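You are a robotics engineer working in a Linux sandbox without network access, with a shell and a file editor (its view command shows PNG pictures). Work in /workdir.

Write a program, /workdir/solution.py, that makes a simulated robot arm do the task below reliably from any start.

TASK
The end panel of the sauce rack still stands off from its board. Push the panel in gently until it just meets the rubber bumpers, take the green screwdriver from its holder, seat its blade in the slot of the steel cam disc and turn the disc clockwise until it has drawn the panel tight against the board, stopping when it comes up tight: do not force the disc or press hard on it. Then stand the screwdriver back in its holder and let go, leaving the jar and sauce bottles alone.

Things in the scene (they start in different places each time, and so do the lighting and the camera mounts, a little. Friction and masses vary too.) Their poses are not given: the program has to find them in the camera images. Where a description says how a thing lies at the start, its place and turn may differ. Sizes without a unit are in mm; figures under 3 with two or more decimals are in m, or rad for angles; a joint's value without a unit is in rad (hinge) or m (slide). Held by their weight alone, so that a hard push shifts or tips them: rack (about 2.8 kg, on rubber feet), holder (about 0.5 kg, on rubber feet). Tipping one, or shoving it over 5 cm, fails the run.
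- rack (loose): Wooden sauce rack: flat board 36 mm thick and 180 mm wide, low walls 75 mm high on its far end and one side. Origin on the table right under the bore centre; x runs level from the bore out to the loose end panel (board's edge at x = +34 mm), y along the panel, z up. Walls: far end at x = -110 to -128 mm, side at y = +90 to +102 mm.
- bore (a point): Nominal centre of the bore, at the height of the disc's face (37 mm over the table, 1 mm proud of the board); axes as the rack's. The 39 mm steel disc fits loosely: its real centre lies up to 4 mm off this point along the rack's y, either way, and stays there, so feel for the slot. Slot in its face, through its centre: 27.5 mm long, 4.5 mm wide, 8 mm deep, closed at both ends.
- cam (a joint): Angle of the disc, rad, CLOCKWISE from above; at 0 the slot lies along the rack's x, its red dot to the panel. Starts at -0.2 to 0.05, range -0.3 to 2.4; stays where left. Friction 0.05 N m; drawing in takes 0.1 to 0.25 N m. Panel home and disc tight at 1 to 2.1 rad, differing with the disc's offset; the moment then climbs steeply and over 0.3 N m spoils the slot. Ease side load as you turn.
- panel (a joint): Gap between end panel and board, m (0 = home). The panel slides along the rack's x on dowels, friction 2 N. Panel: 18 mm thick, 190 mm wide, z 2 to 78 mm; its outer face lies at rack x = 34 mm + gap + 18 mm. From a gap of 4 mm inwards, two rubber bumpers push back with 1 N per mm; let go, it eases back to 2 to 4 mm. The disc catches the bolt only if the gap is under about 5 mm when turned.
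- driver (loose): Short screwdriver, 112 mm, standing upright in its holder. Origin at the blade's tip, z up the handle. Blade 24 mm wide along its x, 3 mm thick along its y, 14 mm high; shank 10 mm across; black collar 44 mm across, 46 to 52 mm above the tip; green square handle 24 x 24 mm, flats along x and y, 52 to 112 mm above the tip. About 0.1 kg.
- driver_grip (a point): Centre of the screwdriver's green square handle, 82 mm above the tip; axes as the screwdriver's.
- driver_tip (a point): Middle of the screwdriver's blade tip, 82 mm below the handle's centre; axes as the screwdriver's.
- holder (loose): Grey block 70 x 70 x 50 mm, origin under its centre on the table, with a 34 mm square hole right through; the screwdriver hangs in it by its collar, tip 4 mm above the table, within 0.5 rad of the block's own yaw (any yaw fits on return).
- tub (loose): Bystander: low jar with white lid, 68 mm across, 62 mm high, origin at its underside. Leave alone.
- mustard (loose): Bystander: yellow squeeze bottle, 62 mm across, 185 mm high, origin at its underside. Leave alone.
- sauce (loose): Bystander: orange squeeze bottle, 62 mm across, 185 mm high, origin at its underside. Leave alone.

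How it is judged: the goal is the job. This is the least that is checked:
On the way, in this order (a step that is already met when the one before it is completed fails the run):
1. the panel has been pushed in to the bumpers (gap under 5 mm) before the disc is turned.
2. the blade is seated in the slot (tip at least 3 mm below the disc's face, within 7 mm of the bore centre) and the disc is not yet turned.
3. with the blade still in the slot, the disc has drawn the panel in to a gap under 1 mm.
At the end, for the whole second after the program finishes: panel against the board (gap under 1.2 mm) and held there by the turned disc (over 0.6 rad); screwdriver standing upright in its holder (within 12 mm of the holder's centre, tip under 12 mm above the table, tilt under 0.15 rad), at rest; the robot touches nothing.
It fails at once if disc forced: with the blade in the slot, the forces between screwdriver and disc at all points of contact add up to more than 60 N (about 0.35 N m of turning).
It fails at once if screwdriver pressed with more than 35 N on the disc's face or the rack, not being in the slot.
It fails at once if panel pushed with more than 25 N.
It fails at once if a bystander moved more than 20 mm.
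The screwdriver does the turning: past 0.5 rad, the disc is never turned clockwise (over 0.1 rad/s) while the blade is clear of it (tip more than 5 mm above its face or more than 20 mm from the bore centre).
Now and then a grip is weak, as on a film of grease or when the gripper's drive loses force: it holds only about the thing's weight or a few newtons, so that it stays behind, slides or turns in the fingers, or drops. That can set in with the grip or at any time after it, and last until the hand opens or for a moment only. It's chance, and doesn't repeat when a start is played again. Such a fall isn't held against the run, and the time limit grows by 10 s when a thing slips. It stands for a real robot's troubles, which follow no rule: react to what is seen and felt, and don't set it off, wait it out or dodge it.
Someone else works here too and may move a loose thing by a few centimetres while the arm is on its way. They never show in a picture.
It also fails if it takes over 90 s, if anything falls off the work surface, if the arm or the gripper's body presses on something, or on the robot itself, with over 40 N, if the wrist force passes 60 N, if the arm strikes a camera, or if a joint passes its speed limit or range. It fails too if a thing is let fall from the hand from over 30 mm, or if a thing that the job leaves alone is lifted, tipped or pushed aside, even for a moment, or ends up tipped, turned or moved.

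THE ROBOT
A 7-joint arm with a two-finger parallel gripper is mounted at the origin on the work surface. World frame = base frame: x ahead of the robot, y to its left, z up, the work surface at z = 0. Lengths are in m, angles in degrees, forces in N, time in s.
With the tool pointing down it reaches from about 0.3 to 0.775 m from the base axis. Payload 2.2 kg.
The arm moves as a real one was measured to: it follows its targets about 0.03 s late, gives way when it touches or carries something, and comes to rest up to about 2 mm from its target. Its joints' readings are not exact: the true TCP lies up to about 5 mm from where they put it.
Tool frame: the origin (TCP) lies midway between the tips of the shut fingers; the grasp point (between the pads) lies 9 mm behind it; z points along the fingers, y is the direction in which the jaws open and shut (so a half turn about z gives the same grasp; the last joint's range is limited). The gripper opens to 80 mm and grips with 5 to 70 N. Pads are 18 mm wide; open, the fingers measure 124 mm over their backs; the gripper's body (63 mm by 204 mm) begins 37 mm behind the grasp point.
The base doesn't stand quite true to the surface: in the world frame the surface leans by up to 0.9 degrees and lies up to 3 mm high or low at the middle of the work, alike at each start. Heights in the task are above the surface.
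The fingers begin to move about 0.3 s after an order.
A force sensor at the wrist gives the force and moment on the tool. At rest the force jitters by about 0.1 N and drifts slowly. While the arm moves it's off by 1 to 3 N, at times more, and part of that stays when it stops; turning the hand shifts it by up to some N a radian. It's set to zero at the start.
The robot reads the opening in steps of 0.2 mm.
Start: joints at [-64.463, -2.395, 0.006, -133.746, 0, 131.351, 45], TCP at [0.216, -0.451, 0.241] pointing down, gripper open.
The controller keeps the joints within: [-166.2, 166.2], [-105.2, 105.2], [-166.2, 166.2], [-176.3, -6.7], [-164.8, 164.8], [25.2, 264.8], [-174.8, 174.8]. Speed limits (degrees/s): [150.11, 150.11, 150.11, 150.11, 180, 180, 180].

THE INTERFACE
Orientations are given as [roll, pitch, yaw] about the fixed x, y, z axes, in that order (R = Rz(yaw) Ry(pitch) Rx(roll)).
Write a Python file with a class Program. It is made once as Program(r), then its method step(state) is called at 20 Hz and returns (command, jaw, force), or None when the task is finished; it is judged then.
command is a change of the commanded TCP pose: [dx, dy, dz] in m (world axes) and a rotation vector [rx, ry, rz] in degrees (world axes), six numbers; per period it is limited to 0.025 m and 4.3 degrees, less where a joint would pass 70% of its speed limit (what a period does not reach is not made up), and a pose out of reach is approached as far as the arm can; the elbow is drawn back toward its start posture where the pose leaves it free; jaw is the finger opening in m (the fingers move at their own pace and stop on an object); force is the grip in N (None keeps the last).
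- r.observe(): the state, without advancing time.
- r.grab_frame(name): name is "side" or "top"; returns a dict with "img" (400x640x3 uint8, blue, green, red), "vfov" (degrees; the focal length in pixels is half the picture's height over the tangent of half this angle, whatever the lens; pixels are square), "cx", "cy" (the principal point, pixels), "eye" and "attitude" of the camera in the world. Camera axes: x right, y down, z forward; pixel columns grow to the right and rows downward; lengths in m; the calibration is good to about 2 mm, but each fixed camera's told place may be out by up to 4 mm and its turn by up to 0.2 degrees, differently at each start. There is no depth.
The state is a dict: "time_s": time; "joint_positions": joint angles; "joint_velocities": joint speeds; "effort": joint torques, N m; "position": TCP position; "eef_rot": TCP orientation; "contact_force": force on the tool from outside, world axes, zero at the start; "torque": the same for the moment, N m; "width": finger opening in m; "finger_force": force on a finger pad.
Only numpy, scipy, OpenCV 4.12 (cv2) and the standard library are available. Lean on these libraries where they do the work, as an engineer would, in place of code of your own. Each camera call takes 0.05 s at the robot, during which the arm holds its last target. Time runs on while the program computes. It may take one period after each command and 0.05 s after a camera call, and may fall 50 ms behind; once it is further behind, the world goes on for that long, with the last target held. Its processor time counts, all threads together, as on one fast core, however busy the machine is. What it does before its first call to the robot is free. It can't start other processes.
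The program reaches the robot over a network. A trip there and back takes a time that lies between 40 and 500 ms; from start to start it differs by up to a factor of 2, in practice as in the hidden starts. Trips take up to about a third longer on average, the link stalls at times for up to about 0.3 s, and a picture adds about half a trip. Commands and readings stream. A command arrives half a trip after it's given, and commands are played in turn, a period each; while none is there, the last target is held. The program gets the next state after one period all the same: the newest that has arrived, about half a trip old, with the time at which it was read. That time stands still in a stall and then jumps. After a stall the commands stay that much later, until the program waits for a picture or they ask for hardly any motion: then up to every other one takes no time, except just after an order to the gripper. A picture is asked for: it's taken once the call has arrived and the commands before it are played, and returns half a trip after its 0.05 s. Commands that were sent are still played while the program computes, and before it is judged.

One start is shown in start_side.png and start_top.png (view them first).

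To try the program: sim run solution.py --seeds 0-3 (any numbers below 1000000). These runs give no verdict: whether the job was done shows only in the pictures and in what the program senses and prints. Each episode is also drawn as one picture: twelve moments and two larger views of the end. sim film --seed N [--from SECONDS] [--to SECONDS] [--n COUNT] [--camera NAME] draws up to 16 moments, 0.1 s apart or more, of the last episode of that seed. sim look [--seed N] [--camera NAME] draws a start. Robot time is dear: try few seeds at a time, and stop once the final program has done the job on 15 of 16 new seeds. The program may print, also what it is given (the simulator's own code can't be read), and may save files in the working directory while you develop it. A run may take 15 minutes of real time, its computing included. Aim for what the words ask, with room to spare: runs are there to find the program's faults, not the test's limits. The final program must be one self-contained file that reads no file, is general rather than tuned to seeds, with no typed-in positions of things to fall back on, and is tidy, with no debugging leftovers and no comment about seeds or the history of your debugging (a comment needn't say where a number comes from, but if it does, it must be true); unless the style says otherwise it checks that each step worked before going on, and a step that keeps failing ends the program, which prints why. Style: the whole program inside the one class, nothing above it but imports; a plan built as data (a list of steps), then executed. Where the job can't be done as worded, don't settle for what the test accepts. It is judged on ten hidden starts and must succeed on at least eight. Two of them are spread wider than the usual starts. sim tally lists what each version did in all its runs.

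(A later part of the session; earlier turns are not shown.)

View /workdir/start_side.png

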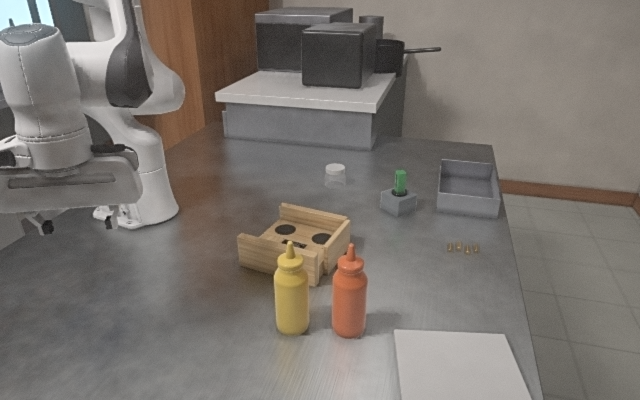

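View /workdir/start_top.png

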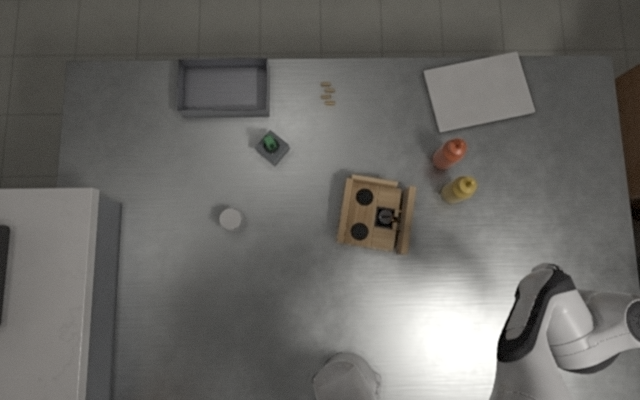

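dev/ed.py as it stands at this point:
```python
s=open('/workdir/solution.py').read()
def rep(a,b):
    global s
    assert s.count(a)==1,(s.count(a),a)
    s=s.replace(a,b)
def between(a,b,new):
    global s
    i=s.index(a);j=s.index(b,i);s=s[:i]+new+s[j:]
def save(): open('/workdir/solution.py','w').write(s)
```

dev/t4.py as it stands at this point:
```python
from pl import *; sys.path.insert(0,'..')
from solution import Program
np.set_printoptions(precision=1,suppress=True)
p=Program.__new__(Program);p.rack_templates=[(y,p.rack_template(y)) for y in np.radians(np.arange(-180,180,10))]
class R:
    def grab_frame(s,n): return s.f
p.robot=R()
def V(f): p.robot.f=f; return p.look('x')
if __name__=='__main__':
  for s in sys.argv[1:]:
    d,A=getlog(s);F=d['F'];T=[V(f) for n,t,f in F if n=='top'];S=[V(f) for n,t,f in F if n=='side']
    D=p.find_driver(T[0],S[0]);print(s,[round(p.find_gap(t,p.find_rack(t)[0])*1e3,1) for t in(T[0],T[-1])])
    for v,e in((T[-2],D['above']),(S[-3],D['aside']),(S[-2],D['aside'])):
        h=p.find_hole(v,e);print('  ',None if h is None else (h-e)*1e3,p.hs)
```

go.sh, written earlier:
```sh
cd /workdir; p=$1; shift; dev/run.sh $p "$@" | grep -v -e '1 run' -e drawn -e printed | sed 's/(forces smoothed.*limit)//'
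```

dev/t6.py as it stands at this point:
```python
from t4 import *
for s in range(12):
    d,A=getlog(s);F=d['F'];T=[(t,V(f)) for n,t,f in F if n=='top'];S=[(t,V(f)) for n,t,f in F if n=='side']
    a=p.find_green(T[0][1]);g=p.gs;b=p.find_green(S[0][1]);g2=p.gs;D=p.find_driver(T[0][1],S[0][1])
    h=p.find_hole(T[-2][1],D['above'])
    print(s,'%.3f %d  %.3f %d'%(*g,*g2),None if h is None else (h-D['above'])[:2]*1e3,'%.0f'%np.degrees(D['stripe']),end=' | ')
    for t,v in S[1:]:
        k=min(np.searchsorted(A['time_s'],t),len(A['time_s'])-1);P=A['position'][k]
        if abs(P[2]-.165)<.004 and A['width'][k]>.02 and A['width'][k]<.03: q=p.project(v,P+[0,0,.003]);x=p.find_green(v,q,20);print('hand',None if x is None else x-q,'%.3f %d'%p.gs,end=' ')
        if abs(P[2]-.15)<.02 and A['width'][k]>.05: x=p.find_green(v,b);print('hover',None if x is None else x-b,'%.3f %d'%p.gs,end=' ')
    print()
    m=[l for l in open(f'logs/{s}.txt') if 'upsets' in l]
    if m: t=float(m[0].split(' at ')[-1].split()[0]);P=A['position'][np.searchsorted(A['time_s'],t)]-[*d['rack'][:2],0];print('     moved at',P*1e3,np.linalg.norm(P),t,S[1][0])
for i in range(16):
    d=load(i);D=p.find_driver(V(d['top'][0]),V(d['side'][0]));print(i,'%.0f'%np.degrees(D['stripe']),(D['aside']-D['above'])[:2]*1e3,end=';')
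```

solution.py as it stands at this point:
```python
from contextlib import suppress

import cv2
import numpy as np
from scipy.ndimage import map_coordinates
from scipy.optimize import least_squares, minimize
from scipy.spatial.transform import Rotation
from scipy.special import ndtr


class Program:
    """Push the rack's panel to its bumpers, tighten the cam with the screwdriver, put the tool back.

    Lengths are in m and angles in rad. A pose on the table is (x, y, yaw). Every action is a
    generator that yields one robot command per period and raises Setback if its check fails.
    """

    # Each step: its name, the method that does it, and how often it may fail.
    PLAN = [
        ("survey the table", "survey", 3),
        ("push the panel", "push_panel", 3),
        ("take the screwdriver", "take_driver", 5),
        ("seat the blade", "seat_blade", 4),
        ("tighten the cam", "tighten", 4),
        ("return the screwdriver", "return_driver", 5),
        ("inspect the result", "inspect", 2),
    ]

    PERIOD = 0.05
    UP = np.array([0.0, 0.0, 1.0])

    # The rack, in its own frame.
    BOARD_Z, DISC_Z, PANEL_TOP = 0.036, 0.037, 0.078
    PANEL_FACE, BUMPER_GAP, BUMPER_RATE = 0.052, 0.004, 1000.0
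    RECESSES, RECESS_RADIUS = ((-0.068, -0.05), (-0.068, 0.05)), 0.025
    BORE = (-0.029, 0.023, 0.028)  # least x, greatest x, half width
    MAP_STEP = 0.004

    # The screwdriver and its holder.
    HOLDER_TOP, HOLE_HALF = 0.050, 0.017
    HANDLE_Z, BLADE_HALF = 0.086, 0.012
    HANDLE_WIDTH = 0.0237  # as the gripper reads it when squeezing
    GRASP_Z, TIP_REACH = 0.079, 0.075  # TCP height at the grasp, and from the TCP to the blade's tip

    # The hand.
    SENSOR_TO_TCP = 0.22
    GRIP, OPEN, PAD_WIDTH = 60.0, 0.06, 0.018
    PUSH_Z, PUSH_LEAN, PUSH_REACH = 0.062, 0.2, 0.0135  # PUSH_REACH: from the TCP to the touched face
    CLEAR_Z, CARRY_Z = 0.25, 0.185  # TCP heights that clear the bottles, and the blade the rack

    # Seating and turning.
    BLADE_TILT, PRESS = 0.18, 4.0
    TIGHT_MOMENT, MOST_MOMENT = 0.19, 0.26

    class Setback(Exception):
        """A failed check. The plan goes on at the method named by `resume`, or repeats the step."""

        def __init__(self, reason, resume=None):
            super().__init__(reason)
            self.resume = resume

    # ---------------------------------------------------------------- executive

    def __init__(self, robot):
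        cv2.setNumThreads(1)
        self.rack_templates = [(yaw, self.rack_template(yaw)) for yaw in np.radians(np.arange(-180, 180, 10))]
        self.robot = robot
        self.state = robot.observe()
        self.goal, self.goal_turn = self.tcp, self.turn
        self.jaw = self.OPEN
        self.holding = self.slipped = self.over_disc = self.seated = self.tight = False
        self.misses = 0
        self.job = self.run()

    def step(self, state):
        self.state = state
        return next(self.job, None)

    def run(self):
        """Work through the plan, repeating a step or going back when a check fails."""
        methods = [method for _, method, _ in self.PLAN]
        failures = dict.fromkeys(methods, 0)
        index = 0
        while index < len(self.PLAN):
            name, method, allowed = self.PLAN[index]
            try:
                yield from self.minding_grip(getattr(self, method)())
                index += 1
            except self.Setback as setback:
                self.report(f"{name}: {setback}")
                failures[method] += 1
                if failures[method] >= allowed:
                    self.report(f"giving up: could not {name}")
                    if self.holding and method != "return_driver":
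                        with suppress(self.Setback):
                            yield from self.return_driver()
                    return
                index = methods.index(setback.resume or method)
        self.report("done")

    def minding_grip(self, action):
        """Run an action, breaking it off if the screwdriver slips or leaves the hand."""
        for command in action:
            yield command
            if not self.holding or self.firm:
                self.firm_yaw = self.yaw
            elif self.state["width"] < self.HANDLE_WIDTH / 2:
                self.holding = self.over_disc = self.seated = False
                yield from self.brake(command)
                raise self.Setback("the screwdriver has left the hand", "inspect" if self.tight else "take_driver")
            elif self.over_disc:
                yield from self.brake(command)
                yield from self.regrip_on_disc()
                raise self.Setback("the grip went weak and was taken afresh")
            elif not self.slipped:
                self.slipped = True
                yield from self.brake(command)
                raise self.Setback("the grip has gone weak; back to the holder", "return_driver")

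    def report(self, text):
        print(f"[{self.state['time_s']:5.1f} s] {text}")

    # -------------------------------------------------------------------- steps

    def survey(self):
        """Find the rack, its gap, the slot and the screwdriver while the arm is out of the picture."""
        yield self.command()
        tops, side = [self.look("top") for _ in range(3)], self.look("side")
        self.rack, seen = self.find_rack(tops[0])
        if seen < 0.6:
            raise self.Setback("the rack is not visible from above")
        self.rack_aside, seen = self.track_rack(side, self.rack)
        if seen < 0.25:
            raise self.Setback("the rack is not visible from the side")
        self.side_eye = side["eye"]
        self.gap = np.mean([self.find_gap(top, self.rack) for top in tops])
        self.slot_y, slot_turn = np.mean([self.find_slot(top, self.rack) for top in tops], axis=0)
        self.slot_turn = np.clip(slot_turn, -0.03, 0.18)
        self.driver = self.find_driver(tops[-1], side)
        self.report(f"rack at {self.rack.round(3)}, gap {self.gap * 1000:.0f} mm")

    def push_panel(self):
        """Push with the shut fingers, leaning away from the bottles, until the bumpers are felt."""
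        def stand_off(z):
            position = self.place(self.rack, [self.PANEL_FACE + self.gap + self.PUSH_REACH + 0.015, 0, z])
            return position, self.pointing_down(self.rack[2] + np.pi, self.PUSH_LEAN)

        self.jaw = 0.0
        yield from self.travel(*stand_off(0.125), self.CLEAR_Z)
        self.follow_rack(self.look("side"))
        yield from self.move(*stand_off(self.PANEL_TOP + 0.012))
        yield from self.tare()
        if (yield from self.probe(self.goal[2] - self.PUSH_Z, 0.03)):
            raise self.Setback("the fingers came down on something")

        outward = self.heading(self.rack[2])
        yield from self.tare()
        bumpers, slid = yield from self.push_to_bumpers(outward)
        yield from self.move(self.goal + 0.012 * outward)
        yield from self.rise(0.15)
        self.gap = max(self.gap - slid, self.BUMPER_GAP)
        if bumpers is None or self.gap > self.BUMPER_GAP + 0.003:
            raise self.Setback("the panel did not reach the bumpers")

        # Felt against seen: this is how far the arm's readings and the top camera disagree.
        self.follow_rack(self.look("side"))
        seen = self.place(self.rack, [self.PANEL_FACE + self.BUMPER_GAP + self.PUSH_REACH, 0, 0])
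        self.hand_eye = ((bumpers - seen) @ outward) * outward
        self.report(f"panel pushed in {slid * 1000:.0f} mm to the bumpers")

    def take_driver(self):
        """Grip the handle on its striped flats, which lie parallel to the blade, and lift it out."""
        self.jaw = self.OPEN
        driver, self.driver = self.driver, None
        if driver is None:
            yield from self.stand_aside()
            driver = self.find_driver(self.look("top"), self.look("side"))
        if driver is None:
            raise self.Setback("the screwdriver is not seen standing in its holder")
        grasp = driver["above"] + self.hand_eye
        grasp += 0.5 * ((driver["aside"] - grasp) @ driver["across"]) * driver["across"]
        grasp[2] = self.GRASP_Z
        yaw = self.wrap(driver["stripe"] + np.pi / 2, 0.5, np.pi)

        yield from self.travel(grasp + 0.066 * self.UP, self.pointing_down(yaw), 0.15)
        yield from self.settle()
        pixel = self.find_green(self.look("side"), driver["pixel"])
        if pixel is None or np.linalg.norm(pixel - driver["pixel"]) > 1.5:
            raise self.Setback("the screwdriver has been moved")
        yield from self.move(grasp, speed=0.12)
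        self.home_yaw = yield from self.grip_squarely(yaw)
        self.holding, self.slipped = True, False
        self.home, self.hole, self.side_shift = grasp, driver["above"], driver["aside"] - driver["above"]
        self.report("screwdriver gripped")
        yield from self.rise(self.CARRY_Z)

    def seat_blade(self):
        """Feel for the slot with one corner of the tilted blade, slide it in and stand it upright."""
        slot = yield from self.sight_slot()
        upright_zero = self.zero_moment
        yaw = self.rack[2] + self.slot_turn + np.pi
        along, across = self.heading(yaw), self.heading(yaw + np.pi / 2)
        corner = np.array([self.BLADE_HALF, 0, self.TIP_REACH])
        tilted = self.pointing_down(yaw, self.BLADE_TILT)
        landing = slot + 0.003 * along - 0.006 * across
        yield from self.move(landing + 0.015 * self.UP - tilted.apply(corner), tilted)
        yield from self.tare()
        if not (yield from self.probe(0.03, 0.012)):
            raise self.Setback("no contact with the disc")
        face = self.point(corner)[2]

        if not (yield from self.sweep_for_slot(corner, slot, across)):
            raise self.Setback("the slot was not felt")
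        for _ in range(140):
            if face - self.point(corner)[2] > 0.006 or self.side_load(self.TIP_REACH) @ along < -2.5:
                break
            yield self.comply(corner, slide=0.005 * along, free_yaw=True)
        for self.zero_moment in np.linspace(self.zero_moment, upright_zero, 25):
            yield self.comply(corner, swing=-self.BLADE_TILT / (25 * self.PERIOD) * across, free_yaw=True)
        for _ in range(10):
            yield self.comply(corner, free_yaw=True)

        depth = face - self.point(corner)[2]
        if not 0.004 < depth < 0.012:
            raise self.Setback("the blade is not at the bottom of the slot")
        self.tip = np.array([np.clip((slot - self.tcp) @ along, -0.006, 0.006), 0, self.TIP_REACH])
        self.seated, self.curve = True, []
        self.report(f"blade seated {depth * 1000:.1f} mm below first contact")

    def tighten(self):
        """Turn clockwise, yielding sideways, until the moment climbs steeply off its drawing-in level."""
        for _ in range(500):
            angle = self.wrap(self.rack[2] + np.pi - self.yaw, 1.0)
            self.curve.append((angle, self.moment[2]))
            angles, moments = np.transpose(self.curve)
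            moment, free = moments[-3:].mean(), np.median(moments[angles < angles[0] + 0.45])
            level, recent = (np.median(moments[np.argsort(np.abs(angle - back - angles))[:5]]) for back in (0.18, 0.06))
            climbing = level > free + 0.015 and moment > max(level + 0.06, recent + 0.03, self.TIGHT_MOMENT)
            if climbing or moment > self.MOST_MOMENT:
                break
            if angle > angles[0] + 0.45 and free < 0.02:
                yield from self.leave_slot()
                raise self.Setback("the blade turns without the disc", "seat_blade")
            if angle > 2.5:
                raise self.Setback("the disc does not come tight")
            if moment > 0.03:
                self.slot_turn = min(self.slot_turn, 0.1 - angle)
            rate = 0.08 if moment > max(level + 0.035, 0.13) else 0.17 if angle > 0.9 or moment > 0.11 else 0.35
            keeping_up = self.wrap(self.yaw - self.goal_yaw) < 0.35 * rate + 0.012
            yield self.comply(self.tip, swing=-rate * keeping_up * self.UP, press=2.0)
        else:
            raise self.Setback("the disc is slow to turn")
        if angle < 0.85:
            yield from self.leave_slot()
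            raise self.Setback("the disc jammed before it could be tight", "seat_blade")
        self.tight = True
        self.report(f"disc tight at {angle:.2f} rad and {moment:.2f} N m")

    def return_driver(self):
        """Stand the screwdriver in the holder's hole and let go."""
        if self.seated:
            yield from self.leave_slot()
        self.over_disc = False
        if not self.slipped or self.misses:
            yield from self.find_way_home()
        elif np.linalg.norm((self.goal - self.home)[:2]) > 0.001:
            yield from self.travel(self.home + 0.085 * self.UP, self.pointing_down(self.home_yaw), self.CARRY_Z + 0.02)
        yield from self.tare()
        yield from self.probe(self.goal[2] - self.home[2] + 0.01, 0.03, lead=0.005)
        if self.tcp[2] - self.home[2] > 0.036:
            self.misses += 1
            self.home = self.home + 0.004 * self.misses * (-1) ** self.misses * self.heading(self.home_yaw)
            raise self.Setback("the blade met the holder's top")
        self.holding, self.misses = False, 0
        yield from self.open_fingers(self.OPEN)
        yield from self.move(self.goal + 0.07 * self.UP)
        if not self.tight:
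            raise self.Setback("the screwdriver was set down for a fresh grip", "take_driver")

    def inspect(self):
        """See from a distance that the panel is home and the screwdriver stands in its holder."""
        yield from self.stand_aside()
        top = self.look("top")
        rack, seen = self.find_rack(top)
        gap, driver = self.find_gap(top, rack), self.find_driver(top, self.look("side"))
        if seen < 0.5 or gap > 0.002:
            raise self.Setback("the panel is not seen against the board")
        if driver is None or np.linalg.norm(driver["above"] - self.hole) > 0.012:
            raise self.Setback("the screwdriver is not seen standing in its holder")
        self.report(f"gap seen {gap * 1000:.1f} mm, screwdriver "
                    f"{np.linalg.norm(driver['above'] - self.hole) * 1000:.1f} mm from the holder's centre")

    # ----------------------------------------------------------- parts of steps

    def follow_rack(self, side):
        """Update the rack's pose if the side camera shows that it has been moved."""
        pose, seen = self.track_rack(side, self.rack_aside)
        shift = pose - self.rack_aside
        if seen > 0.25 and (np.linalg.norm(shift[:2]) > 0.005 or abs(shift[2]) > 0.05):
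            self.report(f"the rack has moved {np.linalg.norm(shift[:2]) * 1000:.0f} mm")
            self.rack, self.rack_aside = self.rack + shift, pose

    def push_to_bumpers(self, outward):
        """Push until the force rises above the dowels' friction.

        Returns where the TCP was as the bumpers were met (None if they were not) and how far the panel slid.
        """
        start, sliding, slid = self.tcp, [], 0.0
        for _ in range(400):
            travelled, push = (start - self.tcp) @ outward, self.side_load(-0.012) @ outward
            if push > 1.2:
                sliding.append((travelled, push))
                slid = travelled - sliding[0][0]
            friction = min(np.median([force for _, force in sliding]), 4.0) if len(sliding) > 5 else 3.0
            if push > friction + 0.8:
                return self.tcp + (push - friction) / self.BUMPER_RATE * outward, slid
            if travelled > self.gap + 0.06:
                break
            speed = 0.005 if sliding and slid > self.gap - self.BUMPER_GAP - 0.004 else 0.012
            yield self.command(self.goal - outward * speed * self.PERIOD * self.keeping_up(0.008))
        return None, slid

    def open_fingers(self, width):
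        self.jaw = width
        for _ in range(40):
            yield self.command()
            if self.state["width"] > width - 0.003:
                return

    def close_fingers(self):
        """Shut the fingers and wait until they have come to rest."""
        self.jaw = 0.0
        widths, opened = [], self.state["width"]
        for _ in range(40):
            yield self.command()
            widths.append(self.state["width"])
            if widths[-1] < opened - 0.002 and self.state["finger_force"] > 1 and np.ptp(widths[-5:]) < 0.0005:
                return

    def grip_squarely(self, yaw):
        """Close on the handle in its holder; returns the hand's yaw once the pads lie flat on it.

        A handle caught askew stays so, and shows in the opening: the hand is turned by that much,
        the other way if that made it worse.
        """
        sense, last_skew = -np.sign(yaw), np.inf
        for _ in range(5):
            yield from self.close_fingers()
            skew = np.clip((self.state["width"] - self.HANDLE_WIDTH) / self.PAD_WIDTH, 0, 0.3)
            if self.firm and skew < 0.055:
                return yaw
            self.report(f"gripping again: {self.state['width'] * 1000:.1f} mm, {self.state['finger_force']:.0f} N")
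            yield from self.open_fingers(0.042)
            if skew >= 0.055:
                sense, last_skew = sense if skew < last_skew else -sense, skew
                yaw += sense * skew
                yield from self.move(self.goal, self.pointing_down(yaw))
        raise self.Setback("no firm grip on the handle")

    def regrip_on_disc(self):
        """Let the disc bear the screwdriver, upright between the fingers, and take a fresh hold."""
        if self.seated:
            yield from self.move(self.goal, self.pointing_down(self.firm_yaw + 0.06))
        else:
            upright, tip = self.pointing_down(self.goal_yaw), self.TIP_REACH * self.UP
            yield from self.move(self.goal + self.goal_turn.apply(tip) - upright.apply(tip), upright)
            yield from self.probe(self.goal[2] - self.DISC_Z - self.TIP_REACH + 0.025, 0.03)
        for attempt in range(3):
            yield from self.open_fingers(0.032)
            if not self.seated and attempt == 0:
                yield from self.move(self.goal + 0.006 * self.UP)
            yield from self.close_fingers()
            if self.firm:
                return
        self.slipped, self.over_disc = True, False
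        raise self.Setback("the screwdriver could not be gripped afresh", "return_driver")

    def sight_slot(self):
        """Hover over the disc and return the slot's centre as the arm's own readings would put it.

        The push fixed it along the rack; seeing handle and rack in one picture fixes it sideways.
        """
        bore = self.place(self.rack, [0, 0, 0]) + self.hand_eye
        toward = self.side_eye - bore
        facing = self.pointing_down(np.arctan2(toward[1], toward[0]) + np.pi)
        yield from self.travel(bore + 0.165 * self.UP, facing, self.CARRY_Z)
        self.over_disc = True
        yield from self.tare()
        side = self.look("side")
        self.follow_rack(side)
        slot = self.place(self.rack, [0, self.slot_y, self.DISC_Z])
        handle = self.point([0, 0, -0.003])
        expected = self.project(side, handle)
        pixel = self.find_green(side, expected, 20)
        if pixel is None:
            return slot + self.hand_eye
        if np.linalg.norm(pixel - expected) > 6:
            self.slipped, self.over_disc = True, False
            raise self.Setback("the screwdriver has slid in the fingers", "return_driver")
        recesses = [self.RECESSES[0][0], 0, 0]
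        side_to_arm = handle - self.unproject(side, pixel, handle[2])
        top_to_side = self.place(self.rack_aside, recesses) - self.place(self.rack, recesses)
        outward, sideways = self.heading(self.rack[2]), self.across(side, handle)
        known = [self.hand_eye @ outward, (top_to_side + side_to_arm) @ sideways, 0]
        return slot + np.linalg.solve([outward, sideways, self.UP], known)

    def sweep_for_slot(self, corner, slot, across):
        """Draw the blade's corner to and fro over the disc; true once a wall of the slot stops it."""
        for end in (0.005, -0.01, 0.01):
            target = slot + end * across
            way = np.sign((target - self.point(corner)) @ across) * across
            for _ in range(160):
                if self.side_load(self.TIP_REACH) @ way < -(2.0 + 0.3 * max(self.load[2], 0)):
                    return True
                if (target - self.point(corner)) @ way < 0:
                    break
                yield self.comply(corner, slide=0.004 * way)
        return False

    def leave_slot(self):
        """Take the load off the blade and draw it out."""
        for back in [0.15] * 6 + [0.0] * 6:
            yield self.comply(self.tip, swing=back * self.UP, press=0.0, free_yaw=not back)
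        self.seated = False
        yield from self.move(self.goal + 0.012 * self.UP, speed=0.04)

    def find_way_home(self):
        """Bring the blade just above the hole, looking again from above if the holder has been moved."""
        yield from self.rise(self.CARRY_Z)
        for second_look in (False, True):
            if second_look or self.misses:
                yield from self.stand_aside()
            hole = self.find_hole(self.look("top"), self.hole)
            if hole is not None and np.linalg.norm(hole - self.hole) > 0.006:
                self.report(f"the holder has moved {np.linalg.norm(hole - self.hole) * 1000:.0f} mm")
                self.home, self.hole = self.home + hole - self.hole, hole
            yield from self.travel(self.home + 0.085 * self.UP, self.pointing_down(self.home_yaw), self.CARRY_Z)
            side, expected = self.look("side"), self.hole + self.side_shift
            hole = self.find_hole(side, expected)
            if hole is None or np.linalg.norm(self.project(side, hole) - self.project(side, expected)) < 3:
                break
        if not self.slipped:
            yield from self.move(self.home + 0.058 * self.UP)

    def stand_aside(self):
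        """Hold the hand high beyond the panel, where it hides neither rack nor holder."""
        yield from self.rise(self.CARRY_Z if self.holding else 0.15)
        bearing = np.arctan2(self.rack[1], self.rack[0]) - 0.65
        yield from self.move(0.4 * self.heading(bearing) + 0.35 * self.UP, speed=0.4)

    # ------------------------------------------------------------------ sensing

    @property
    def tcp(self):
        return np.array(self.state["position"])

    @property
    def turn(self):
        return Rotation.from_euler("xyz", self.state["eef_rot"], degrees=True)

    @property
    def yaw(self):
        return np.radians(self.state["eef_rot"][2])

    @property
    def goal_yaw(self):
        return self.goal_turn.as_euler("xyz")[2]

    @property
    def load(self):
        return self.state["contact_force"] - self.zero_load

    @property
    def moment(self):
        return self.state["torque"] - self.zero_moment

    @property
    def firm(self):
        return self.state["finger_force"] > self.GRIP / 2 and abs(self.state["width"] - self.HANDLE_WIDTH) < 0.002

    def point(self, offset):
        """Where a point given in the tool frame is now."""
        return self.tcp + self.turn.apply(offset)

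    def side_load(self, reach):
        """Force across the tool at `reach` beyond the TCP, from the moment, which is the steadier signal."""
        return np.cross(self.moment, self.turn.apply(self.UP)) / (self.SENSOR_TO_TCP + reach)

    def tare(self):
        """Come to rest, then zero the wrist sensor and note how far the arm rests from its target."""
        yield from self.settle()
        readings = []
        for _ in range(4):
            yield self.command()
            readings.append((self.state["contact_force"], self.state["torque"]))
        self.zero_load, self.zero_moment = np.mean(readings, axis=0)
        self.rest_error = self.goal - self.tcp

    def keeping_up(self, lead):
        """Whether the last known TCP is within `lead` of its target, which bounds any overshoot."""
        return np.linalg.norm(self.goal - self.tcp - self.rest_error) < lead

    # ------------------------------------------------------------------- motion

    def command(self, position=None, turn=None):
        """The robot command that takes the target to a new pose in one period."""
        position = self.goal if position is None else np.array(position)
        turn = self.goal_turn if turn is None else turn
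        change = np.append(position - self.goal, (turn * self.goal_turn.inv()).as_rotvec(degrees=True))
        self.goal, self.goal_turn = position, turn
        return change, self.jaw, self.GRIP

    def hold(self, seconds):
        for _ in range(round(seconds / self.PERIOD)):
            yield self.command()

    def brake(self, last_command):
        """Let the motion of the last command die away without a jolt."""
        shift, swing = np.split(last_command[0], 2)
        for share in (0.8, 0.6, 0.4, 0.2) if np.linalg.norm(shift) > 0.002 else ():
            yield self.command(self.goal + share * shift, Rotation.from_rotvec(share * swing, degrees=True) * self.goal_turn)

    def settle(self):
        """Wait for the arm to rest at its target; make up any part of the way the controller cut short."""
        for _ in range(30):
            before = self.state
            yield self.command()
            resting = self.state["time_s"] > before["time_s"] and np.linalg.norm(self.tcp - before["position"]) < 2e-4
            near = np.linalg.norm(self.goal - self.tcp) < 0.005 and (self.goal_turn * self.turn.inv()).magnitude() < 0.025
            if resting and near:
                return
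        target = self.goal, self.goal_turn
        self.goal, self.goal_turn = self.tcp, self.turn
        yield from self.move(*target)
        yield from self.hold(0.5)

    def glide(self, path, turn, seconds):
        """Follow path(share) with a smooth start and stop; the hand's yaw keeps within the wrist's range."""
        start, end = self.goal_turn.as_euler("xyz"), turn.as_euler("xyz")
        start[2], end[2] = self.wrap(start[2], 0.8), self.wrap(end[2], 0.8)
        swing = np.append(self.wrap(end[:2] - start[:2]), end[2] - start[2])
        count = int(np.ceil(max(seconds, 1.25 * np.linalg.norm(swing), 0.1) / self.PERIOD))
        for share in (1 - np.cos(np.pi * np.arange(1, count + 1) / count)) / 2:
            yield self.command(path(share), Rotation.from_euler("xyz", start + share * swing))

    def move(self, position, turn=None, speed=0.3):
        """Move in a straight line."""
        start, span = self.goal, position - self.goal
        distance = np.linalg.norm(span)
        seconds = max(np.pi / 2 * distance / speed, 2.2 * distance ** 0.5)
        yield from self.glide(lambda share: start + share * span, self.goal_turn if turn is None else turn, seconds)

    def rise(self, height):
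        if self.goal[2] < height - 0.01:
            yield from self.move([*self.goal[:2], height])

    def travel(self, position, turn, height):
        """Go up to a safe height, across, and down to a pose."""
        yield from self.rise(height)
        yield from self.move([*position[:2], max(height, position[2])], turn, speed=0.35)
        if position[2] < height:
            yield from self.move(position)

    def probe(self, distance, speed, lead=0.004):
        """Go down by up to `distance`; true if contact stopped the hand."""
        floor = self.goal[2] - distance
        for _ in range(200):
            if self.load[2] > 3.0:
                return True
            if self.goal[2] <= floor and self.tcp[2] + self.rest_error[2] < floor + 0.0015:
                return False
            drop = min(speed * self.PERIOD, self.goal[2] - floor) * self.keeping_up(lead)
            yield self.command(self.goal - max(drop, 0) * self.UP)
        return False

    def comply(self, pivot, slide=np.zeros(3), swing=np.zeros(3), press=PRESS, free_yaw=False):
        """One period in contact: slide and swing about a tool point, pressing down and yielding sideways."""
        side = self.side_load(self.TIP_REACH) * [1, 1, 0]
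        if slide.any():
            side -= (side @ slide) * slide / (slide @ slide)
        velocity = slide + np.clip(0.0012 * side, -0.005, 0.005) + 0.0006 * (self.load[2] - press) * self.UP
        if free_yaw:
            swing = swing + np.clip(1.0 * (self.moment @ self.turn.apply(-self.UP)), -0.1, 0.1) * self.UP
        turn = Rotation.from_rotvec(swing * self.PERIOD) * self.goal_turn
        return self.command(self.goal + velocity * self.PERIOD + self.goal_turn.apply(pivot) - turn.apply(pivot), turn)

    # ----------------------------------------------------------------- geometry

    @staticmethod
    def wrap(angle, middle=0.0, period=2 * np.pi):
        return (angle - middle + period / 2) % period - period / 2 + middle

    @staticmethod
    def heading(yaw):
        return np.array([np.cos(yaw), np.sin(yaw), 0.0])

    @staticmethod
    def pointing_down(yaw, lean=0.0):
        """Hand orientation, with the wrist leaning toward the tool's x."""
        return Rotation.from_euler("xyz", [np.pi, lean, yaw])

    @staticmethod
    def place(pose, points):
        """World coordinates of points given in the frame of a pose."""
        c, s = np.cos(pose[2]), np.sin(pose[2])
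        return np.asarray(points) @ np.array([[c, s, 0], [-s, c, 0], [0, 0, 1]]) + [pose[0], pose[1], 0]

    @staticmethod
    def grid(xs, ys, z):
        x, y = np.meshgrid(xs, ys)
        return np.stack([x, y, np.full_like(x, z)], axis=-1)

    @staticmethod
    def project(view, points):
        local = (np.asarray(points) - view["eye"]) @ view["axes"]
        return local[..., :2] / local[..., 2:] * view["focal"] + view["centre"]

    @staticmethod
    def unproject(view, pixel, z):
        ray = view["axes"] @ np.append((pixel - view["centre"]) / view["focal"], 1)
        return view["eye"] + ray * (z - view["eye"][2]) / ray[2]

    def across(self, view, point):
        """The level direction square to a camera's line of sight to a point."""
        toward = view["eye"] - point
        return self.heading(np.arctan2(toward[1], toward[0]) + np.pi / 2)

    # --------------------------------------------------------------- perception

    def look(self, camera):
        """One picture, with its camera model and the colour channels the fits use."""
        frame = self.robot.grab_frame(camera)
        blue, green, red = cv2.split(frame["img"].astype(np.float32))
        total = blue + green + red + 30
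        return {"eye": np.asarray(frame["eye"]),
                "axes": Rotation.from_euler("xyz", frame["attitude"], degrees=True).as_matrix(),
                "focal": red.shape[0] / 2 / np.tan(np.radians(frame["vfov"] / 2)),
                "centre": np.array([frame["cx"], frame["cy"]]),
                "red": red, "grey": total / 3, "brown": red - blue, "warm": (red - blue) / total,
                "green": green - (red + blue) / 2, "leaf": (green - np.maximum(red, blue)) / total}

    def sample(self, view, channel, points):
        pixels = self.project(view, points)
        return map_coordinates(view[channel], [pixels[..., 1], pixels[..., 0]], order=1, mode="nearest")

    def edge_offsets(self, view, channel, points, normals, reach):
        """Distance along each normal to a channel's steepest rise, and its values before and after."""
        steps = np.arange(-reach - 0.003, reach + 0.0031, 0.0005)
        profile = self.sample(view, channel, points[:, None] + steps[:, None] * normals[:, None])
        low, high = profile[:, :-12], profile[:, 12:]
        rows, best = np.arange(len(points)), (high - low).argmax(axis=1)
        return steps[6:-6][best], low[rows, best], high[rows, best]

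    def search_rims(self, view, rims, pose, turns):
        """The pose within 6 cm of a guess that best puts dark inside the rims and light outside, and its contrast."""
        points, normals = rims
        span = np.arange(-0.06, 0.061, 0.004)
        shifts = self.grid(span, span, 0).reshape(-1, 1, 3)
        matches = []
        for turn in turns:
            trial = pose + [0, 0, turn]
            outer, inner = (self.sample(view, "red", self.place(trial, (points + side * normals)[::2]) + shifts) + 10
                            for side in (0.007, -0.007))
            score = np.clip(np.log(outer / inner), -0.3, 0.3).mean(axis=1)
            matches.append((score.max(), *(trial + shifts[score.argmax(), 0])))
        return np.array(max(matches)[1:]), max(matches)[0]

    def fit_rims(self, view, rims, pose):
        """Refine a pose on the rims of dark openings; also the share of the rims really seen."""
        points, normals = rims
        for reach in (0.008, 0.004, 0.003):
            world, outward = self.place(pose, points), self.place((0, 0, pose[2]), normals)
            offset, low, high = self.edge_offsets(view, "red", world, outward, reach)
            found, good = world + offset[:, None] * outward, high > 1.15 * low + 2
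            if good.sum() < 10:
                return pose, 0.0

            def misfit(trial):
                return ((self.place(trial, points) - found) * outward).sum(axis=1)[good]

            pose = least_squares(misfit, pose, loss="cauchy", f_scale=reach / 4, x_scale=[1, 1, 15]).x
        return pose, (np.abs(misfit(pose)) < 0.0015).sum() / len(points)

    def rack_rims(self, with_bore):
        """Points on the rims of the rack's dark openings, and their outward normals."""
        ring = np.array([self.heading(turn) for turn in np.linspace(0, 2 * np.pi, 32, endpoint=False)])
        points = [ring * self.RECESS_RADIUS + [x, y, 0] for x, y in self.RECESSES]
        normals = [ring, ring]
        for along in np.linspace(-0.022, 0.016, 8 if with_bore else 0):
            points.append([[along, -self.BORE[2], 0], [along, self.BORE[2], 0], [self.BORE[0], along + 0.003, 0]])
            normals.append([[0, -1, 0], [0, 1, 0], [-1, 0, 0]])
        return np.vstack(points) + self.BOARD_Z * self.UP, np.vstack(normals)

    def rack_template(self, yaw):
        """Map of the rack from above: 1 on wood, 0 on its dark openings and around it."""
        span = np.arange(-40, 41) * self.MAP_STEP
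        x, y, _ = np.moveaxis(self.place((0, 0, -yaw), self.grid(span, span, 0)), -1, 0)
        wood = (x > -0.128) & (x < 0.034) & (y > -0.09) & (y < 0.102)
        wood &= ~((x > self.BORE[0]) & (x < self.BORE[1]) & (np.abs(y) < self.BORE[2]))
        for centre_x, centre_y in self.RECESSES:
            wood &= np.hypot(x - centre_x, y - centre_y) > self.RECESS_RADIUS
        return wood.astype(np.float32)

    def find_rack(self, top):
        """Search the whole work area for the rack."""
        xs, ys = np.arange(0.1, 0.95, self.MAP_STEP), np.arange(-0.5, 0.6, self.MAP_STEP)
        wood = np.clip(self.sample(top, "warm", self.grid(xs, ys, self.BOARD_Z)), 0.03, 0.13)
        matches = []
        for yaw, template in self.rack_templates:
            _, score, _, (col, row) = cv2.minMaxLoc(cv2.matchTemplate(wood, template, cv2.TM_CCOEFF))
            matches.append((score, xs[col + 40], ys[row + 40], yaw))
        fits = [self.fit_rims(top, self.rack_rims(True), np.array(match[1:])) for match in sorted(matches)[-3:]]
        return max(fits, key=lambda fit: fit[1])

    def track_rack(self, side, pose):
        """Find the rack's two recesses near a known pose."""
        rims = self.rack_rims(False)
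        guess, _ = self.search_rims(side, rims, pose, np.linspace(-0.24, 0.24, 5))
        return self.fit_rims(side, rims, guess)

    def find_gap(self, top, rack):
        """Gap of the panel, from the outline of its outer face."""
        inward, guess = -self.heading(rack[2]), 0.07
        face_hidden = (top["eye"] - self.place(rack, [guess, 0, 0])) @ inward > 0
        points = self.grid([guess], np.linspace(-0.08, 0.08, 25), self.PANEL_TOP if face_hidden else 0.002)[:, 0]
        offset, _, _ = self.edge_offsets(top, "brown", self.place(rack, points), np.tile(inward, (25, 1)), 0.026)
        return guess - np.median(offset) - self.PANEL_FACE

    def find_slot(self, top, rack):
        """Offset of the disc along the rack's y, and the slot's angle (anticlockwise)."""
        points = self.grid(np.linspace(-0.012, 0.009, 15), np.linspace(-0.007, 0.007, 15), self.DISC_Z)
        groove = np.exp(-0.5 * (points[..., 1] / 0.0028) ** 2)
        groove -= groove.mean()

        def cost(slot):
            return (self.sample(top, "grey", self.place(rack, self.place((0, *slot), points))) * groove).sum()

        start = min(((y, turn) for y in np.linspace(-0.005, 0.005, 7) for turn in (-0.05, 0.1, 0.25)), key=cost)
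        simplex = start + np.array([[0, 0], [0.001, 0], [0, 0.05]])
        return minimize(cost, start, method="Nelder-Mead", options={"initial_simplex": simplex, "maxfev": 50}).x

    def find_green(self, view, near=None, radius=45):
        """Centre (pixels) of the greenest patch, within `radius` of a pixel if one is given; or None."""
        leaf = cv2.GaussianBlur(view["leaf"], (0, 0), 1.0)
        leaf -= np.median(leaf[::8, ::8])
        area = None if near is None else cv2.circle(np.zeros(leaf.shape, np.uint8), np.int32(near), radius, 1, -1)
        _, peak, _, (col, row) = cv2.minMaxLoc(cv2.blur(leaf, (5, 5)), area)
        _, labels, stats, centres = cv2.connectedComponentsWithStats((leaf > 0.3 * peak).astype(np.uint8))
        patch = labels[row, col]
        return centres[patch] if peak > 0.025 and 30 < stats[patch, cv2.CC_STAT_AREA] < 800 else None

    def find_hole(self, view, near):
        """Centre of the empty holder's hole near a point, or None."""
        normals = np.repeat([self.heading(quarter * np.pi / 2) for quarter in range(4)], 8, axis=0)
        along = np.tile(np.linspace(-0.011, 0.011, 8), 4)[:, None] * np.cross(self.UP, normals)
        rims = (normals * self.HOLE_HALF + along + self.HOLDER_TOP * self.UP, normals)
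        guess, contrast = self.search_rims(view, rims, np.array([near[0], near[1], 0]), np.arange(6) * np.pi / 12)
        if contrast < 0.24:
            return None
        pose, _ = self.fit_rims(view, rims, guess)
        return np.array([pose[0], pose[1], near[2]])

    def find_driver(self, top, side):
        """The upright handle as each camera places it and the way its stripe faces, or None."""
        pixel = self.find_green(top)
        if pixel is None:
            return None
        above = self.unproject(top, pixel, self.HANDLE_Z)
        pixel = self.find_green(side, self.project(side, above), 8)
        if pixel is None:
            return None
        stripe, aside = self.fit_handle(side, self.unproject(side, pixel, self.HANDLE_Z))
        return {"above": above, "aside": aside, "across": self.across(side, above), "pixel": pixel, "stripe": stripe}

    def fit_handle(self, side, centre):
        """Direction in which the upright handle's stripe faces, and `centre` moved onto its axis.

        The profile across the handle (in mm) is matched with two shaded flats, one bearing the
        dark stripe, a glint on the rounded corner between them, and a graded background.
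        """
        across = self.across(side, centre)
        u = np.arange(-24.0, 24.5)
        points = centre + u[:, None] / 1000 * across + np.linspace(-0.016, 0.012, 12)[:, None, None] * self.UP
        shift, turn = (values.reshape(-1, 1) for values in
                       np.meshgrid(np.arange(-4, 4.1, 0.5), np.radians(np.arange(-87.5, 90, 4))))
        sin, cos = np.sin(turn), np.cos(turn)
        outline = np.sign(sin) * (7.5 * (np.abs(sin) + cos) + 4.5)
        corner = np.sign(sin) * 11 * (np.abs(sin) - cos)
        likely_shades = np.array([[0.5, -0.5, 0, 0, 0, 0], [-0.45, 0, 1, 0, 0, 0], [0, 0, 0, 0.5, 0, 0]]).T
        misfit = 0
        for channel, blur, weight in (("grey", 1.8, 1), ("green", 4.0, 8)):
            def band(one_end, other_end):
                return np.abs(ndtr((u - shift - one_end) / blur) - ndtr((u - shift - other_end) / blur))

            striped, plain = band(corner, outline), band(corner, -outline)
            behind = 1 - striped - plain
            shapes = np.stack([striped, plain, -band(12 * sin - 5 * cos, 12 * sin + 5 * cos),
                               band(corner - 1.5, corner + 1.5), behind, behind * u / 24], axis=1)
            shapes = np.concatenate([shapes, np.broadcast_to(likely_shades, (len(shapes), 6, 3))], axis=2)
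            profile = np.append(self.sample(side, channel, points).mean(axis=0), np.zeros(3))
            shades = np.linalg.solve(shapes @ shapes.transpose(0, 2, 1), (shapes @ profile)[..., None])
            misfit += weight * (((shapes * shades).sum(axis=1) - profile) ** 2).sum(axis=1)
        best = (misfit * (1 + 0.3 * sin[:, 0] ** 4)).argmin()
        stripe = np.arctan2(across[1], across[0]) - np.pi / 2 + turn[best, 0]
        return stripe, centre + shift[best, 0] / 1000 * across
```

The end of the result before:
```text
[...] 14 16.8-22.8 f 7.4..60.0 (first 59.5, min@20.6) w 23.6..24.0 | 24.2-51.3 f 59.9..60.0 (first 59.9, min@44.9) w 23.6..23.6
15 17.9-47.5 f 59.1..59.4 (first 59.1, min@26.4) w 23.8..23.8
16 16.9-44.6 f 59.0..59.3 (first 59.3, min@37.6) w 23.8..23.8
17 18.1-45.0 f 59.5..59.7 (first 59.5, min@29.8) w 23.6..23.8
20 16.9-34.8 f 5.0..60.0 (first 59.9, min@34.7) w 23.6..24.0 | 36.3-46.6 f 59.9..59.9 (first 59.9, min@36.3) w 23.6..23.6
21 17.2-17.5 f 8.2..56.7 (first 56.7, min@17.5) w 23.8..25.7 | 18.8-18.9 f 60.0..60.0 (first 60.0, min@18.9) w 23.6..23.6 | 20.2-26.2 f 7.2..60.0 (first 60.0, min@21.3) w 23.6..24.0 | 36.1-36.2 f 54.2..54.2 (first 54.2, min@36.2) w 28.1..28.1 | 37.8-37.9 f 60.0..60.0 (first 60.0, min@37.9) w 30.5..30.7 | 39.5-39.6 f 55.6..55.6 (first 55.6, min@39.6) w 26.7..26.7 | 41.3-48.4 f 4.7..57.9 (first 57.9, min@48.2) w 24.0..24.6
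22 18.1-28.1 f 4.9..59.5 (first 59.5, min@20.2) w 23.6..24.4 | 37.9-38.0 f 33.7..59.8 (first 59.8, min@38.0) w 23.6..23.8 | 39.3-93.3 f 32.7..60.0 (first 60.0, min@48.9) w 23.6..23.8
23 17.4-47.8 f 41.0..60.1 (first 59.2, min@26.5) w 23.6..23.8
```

```bash
cd /workdir; python3 - <<'E'
import sys;sys.path.insert(0,'dev')
from ed import *
between('    PLAN = [','    PERIOD','''    PLAN = [
        ("survey the table", "survey", 3),
        ("push the panel", "push_panel", 3),
        ("reach the screwdriver", "reach_driver", 4),
        ("take the screwdriver", "take_driver", 4),
        ("seat the blade", "seat_blade", 4),
        ("tighten the cam", "tighten", 4),
        ("return the screwdriver", "return_driver", 8),
        ("inspect the result", "inspect", 2),
    ]

''')
rep('''        self.holding = self.slipped = self.over_disc = self.seated = self.tight = False
        self.misses = 0
''','''        self.holding = self.slipped = self.seated = self.tight = False
        self.hole, self.curve = None, []
''')
between('    def minding_grip','    def report(','''    def minding_grip(self, action):
        """Run an action, breaking it off if the grip weakens or the screwdriver leaves the hand.

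        Only the slot and the holder bear the screwdriver, so the fingers are opened nowhere else.
        """
        for command in action:
            yield command
            if not self.holding or self.firm(self.squeeze):
                continue
            if self.state["width"] < self.HANDLE_WIDTH / 2:
                self.holding = self.seated = False
                yield from self.brake(command)
                raise self.Setback("the screwdriver has left the hand", "inspect" if self.tight else "reach_driver")
            if self.seated:
                yield from self.regrip_in_slot()
                raise self.Setback("the grip went weak and was taken afresh")
            if not self.slipped:
                self.slipped = True
                yield from self.brake(command)
                raise self.Setback("the grip has gone weak", "return_driver")

''')
between('    def take_driver','    def seat_blade','''    def reach_driver(self):
        """Put the open fingers around the handle's striped flats, which lie parallel to the blade."""
        self.jaw = self.OPEN
        driver, self.driver = self.driver, None
        if driver is None:
            yield from self.stand_aside()
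            top = self.look("top")
            driver = self.find_driver(top, self.look("side"))
            if self.curve:
                rack, _ = self.find_rack(top)
                self.slot_turn = min(np.arange(-2.4, 0.3, 0.02), key=lambda turn: self.slot_shade(top, rack, self.slot_y, turn))
                self.curve = []
        if driver is None or (self.hole is not None and np.linalg.norm(driver["above"] - self.hole) > 0.06):
            raise self.Setback("the screwdriver is not seen standing in its holder")
        self.hole, self.side_shift = driver["above"], driver["aside"] - driver["above"]
        self.home = driver["above"] + self.hand_eye
        self.home += 0.5 * ((driver["aside"] - self.home) @ driver["across"]) * driver["across"]
        self.home[2] = self.GRASP_Z
        self.home_yaw = self.wrap(driver["stripe"] + np.pi / 2, 0.5, np.pi)

        yield from self.travel(self.home + 0.066 * self.UP, self.pointing_down(self.home_yaw), 0.15)
        yield from self.settle()
        pixel = self.find_green(self.look("side"), driver["pixel"])
        if pixel is None or np.linalg.norm(pixel - driver["pixel"]) > 1.5:
            raise self.Setback("the screwdriver has been moved")
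        yield from self.move(self.home, speed=0.12)

    def take_driver(self):
        """Close on the handle until the pads lie flat and firm on it, and lift it out.

        A handle caught askew stays so, and shows in the opening: the hand is turned by that much,
        the other way if that made it worse.
        """
        sense, last_skew = -np.sign(self.home_yaw), np.inf
        for _ in range(6):
            yield from self.close_fingers()
            skew = np.clip((self.state["width"] - self.HANDLE_WIDTH) / self.PAD_WIDTH, 0, 0.3)
            if self.firm(0.98 * self.GRIP) and skew < 0.055:
                self.holding, self.slipped, self.squeeze = True, False, self.state["finger_force"]
                self.report("screwdriver gripped")
                yield from self.rise(self.CARRY_Z)
                return
            if self.state["width"] < self.HANDLE_WIDTH / 2:
                break
            self.report(f"gripping again: {self.state['width'] * 1000:.1f} mm, {self.state['finger_force']:.0f} N")
            yield from self.open_fingers(0.042)
            if skew >= 0.055:
                sense, last_skew = sense if skew < last_skew else -sense, skew
                self.home_yaw += sense * skew
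                yield from self.move(self.goal, self.pointing_down(self.home_yaw))
        yield from self.open_fingers(self.OPEN)
        raise self.Setback("no firm grip on the handle", "reach_driver")

''')
rep('raise self.Setback("no contact with the disc")','raise self.Setback("no contact with the disc", "return_driver")')
rep('raise self.Setback("the slot was not felt")','raise self.Setback("the slot was not felt", "return_driver")')
rep('bottom of the slot")','bottom of the slot", "return_driver")')
rep('''        self.seated, self.curve = True, []
''','''        self.seated, self.seat = True, (self.goal, self.goal_turn)
''')
between('    def tighten','    def inspect','''    def tighten(self):
        """Turn clockwise, yielding sideways, until the moment climbs steeply off its drawing-in level."""
        for _ in range(500):
            self.seat = self.goal, self.pointing_down(self.yaw + self.BACKLASH)
            angle = self.wrap(self.rack[2] + np.pi - self.yaw, 1.0)
            self.curve.append((angle, self.moment[2]))
            angles, moments = np.transpose(self.curve)
            moment, free = moments[-3:].mean(), min(np.median(moments[angles < angles[0] + 0.45]), 0.065)
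            level, recent = (np.median(moments[np.argsort(np.abs(angle - back - angles))[:5]]) for back in (0.18, 0.06))
            climbing = level > free + 0.015 and moment > max(level + 0.06, recent + 0.03, self.TIGHT_MOMENT)
            if climbing or moment > self.MOST_MOMENT:
                if angle < 0.85:
                    raise self.Setback("the disc jammed before it could be tight", "return_driver")
                self.tight = True
                self.report(f"disc tight at {angle:.2f} rad and {moment:.2f} N m")
                return
            if angle > angles[0] + 0.45 and np.median(moments[angles > angle - 0.35]) < 0.02:
                raise self.Setback("the blade turns without the disc", "return_driver")
            if angle > 2.5:
                break
            rate = 0.08 if moment > max(level + 0.035, 0.13) else 0.17 if angle > 0.9 or moment > 0.11 else 0.35
            keeping_up = self.wrap(self.yaw - self.goal_turn.as_euler("xyz")[2]) < 0.35 * rate + 0.012
            yield self.comply(self.tip, swing=-rate * keeping_up * self.UP, press=2.0)
        raise self.Setback("the disc does not come tight", "return_driver")

    def return_driver(self):
        """Stand the screwdriver in the holder's hole and let go; take it again if the disc is not yet tight."""
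        if self.seated:
            yield from self.leave_slot()
        if not self.slipped:
            yield from self.find_way_home()
        elif np.linalg.norm((self.goal - self.home)[:2]) > 0.002:
            yield from self.travel(self.home + 0.085 * self.UP, self.pointing_down(self.home_yaw), self.CARRY_Z)
        nudged = yield from self.lower_into_hole()
        self.holding = False
        yield from self.open_fingers(self.OPEN)
        if self.tight or self.curve or nudged:
            yield from self.move(self.goal + 0.07 * self.UP)
        else:
            yield from self.move(self.home)
            raise self.Setback("the screwdriver was set down for a fresh grip", "take_driver")
        if not self.tight:
            raise self.Setback("the screwdriver was set down for a fresh look", "reach_driver")

''')
between('    def grip_squarely','    def sight_slot','''    def regrip_in_slot(self):
        """Go back to where the grip last held, less the load, and take a fresh hold."""
        yield from self.move(*self.seat, speed=0.03)
        for _ in range(4):
            yield from self.open_fingers(0.032)
            yield from self.close_fingers()
            if self.firm(0.94 * self.GRIP):
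                self.squeeze = self.state["finger_force"]
                return
        self.slipped, self.seated = True, False
        raise self.Setback("the screwdriver could not be gripped afresh", "return_driver")

''')
rep('''        self.over_disc = True
''','')
rep('self.slipped, self.over_disc = True, False','self.slipped = True')
rep('''        self.seated = False
        yield from self.move(self.goal + 0.012 * self.UP, speed=0.04)
''','''        yield from self.move(self.goal + 0.012 * self.UP, speed=0.04)
        self.seated = False
''')
rep('if second_look or self.misses:','if second_look:')
rep('''        if not self.slipped:
            yield from self.move(self.home + 0.058 * self.UP)
''','''        yield from self.move(self.home + 0.06 * self.UP)

    def lower_into_hole(self):
        """Lower the screwdriver until its collar lands; true if the hole had to be felt for.

        A screwdriver that has swung in the fingers misses the hole along its blade.
        """
        yield from self.tare()
        for nudge in (0, 0.008, -0.008, 0.016, -0.016):
            if nudge:
                yield from self.move(self.goal + 0.01 * self.UP)
                spot = self.home + nudge * self.heading(self.home_yaw)
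                yield from self.move([spot[0], spot[1], self.goal[2]], speed=0.04)
                yield from self.settle()
            yield from self.probe(self.goal[2] - self.home[2] + 0.01, 0.03, lead=0.005)
            if self.tcp[2] - self.home[2] < 0.034:
                return nudge != 0
        self.slipped = False
        raise self.Setback("the blade does not go into the holder")
''')
between('''    @property
    def goal_yaw''','''    @property
    def load''','')
between('''    @property
    def firm''','    def point(','''    def firm(self, squeeze):
        """Whether the fingers are on the handle's flats with all but a little of the expected force."""
        return self.state["finger_force"] > 0.96 * squeeze and abs(self.state["width"] - self.HANDLE_WIDTH) < 0.002

''')
between('    def find_slot','    def find_green','''    def slot_shade(self, top, rack, offset, turn):
        """Brightness of a would-be slot against the disc beside it; least for the true one."""
        points = self.grid(np.linspace(-0.012, 0.009, 15), np.linspace(-0.007, 0.007, 15), self.DISC_Z)
        groove = np.exp(-0.5 * (points[..., 1] / 0.0028) ** 2)
        grey = self.sample(top, "grey", self.place(rack, self.place((0, offset, turn), points)))
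        return (grey * (groove - groove.mean())).sum()

    def find_slot(self, top, rack):
        """Offset of the unturned disc along the rack's y, and the slot's angle (anticlockwise)."""
        def cost(slot):
            return self.slot_shade(top, rack, *slot)

        start = min(((y, turn) for y in np.linspace(-0.005, 0.005, 7) for turn in (-0.05, 0.1, 0.25)), key=cost)
        simplex = start + np.array([[0, 0], [0.001, 0], [0, 0.05]])
        return minimize(cost, start, method="Nelder-Mead", options={"initial_simplex": simplex, "maxfev": 50}).x

''')
rep('GRIP, OPEN, PAD_WIDTH = 60.0','GRIP, OPEN, PAD_WIDTH = 70.0')
rep('0.25, 0.185','0.25, 0.195')
rep('BLADE_TILT, PRESS = 0.18, 4.0','BLADE_TILT, BACKLASH, PRESS = 0.18, 0.06, 4.0')
save()
E
cat solution.py dev/inj.py > dev/xi.py; dev/go.sh dev/xi.py 21 23 25 26
cd dev; python3 - <<'E'
from t4 import *
for s in (5,10,12,13,14,15,16,17,20):
    d,A=getlog(s);T=[V(f) for n,t,f in d['F'] if n=='top'];r,_=p.find_rack(T[0]);y=np.mean([p.find_slot(t,r)[0] for t in T[:3]]);r,_=p.find_rack(T[-1])
    print(s,min(np.arange(-2.4,.3,.02),key=lambda a:p.slot_shade(T[-1],r,y,a)).round(2),[l[20:45] for l in open(f'logs/{s}.txt') if 'disc tight' in l], 'peak Tz %.3f'%A['torque'][A['time_s']>33,2].max())
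E
```

```text
seed 21: ran (85.8 s, 0.07 s of it while the program computed)
  peaks : {'wrist_N': 10.17, 'joint_speed': 0.59}
    [  0.0 s] rack at [ 0.466  0.037 -1.817], gap 18 mm
    [ 11.4 s] panel pushed in 15 mm to the bumpers
    [ 17.2 s] gripping again: 25.5 mm, 66 N
    [ 18.8 s] screwdriver gripped
    [ 22.1 s] seat the blade: the grip has gone weak
    [ 30.2 s] return the screwdriver: the screwdriver was set down for a fresh grip
    [ 31.2 s] gripping again: 23.6 mm, 52 N
    [ 32.7 s] screwdriver gripped
    INJECT 41.575
    [ 41.7 s] seat the blade: the grip has gone weak
    [ 50.1 s] return the screwdriver: the screwdriver was set down for a fresh grip
    [ 51.1 s] screwdriver gripped
    [ 64.6 s] blade seated 8.0 mm below first contact
    [ 73.6 s] disc tight at 1.94 rad and 0.19 N m
    [ 84.1 s] gap seen 0.5 mm, screwdriver 1.1 mm from the holder's centre
    [ 84.1 s] done
seed 23: ran (51.98 s, 0.07 s of it while the program computed)
  peaks : {'wrist_N': 12.04, 'joint_speed': 0.54}; upsets: ['rack was moved 27 mm at 3.4 s']
    [  0.0 s] rack at [ 0.523  0.042 -1.811], gap 11 mm
    [  4.8 s] the rack has moved 27 mm
    [ 12.7 s] panel pushed in 9 mm to the bumpers
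    [ 17.6 s] screwdriver gripped
    [ 29.8 s] blade seated 7.9 mm below first contact
    [ 36.9 s] disc tight at 1.64 rad and 0.21 N m
    INJECT 39.4333
    [ 39.7 s] return the screwdriver: the grip has gone weak
    [ 50.1 s] gap seen -1.0 mm, screwdriver 2.1 mm from the holder's centre
    [ 50.1 s] done
seed 25: ran (66.96 s, 0.06 s of it while the program computed)
  peaks : {'wrist_N': 8.33, 'joint_speed': 0.57}
    [  0.0 s] rack at [ 0.52   0.013 -1.647], gap 18 mm
    [ 12.6 s] panel pushed in 17 mm to the bumpers
    [ 17.4 s] screwdriver gripped
    INJECT 25.1
    [ 25.2 s] seat the blade: the grip has gone weak
    [ 33.2 s] return the screwdriver: the screwdriver was set down for a fresh grip
    [ 34.2 s] screwdriver gripped
    [ 46.6 s] blade seated 7.8 mm below first contact
    [ 52.7 s] disc tight at 1.40 rad and 0.19 N m
    [ 65.1 s] gap seen -1.0 mm, screwdriver 1.9 mm from the holder's centre
    [ 65.1 s] done
seed 26: ran (59.13 s, 0.06 s of it while the program computed)
  peaks : {'wrist_N': 12.1, 'joint_speed': 0.59}
    [  0.0 s] rack at [ 0.605  0.02  -1.442], gap 13 mm
    [ 11.5 s] panel pushed in 11 mm to the bumpers
    [ 16.4 s] screwdriver gripped
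    INJECT 18.15
    [ 18.4 s] seat the blade: the grip has gone weak
    [ 24.8 s] return the screwdriver: the screwdriver was set down for a fresh grip
    [ 25.8 s] screwdriver gripped
    [ 38.2 s] blade seated 8.0 mm below first contact
    [ 44.8 s] disc tight at 1.57 rad and 0.19 N m
    [ 57.3 s] gap seen -0.5 mm, screwdriver 2.0 mm from the holder's centre
    [ 57.3 s] done
5 -1.92 ['ight at 2.08 rad and 0.19'] peak Tz 0.260
10 -1.84 ['ight at 1.94 rad and 0.19'] peak Tz 0.197
12 -1.88 ['ight at 2.05 rad and 0.19'] peak Tz 0.192
13 -1.84 ['ight at 2.01 rad and 0.23'] peak Tz 0.289
14 -1.86 ['ight at 2.05 rad and 0.19'] peak Tz 0.199
15 -1.78 ['ight at 1.98 rad and 0.19'] peak Tz 0.223
16 -1.6 ['ight at 1.76 rad and 0.20'] peak Tz 0.256
17 -1.38 ['ight at 1.58 rad and 0.20'] peak Tz 0.214
20 -1.5 ['ight at 1.64 rad and 0.20'] peak Tz 0.191
```

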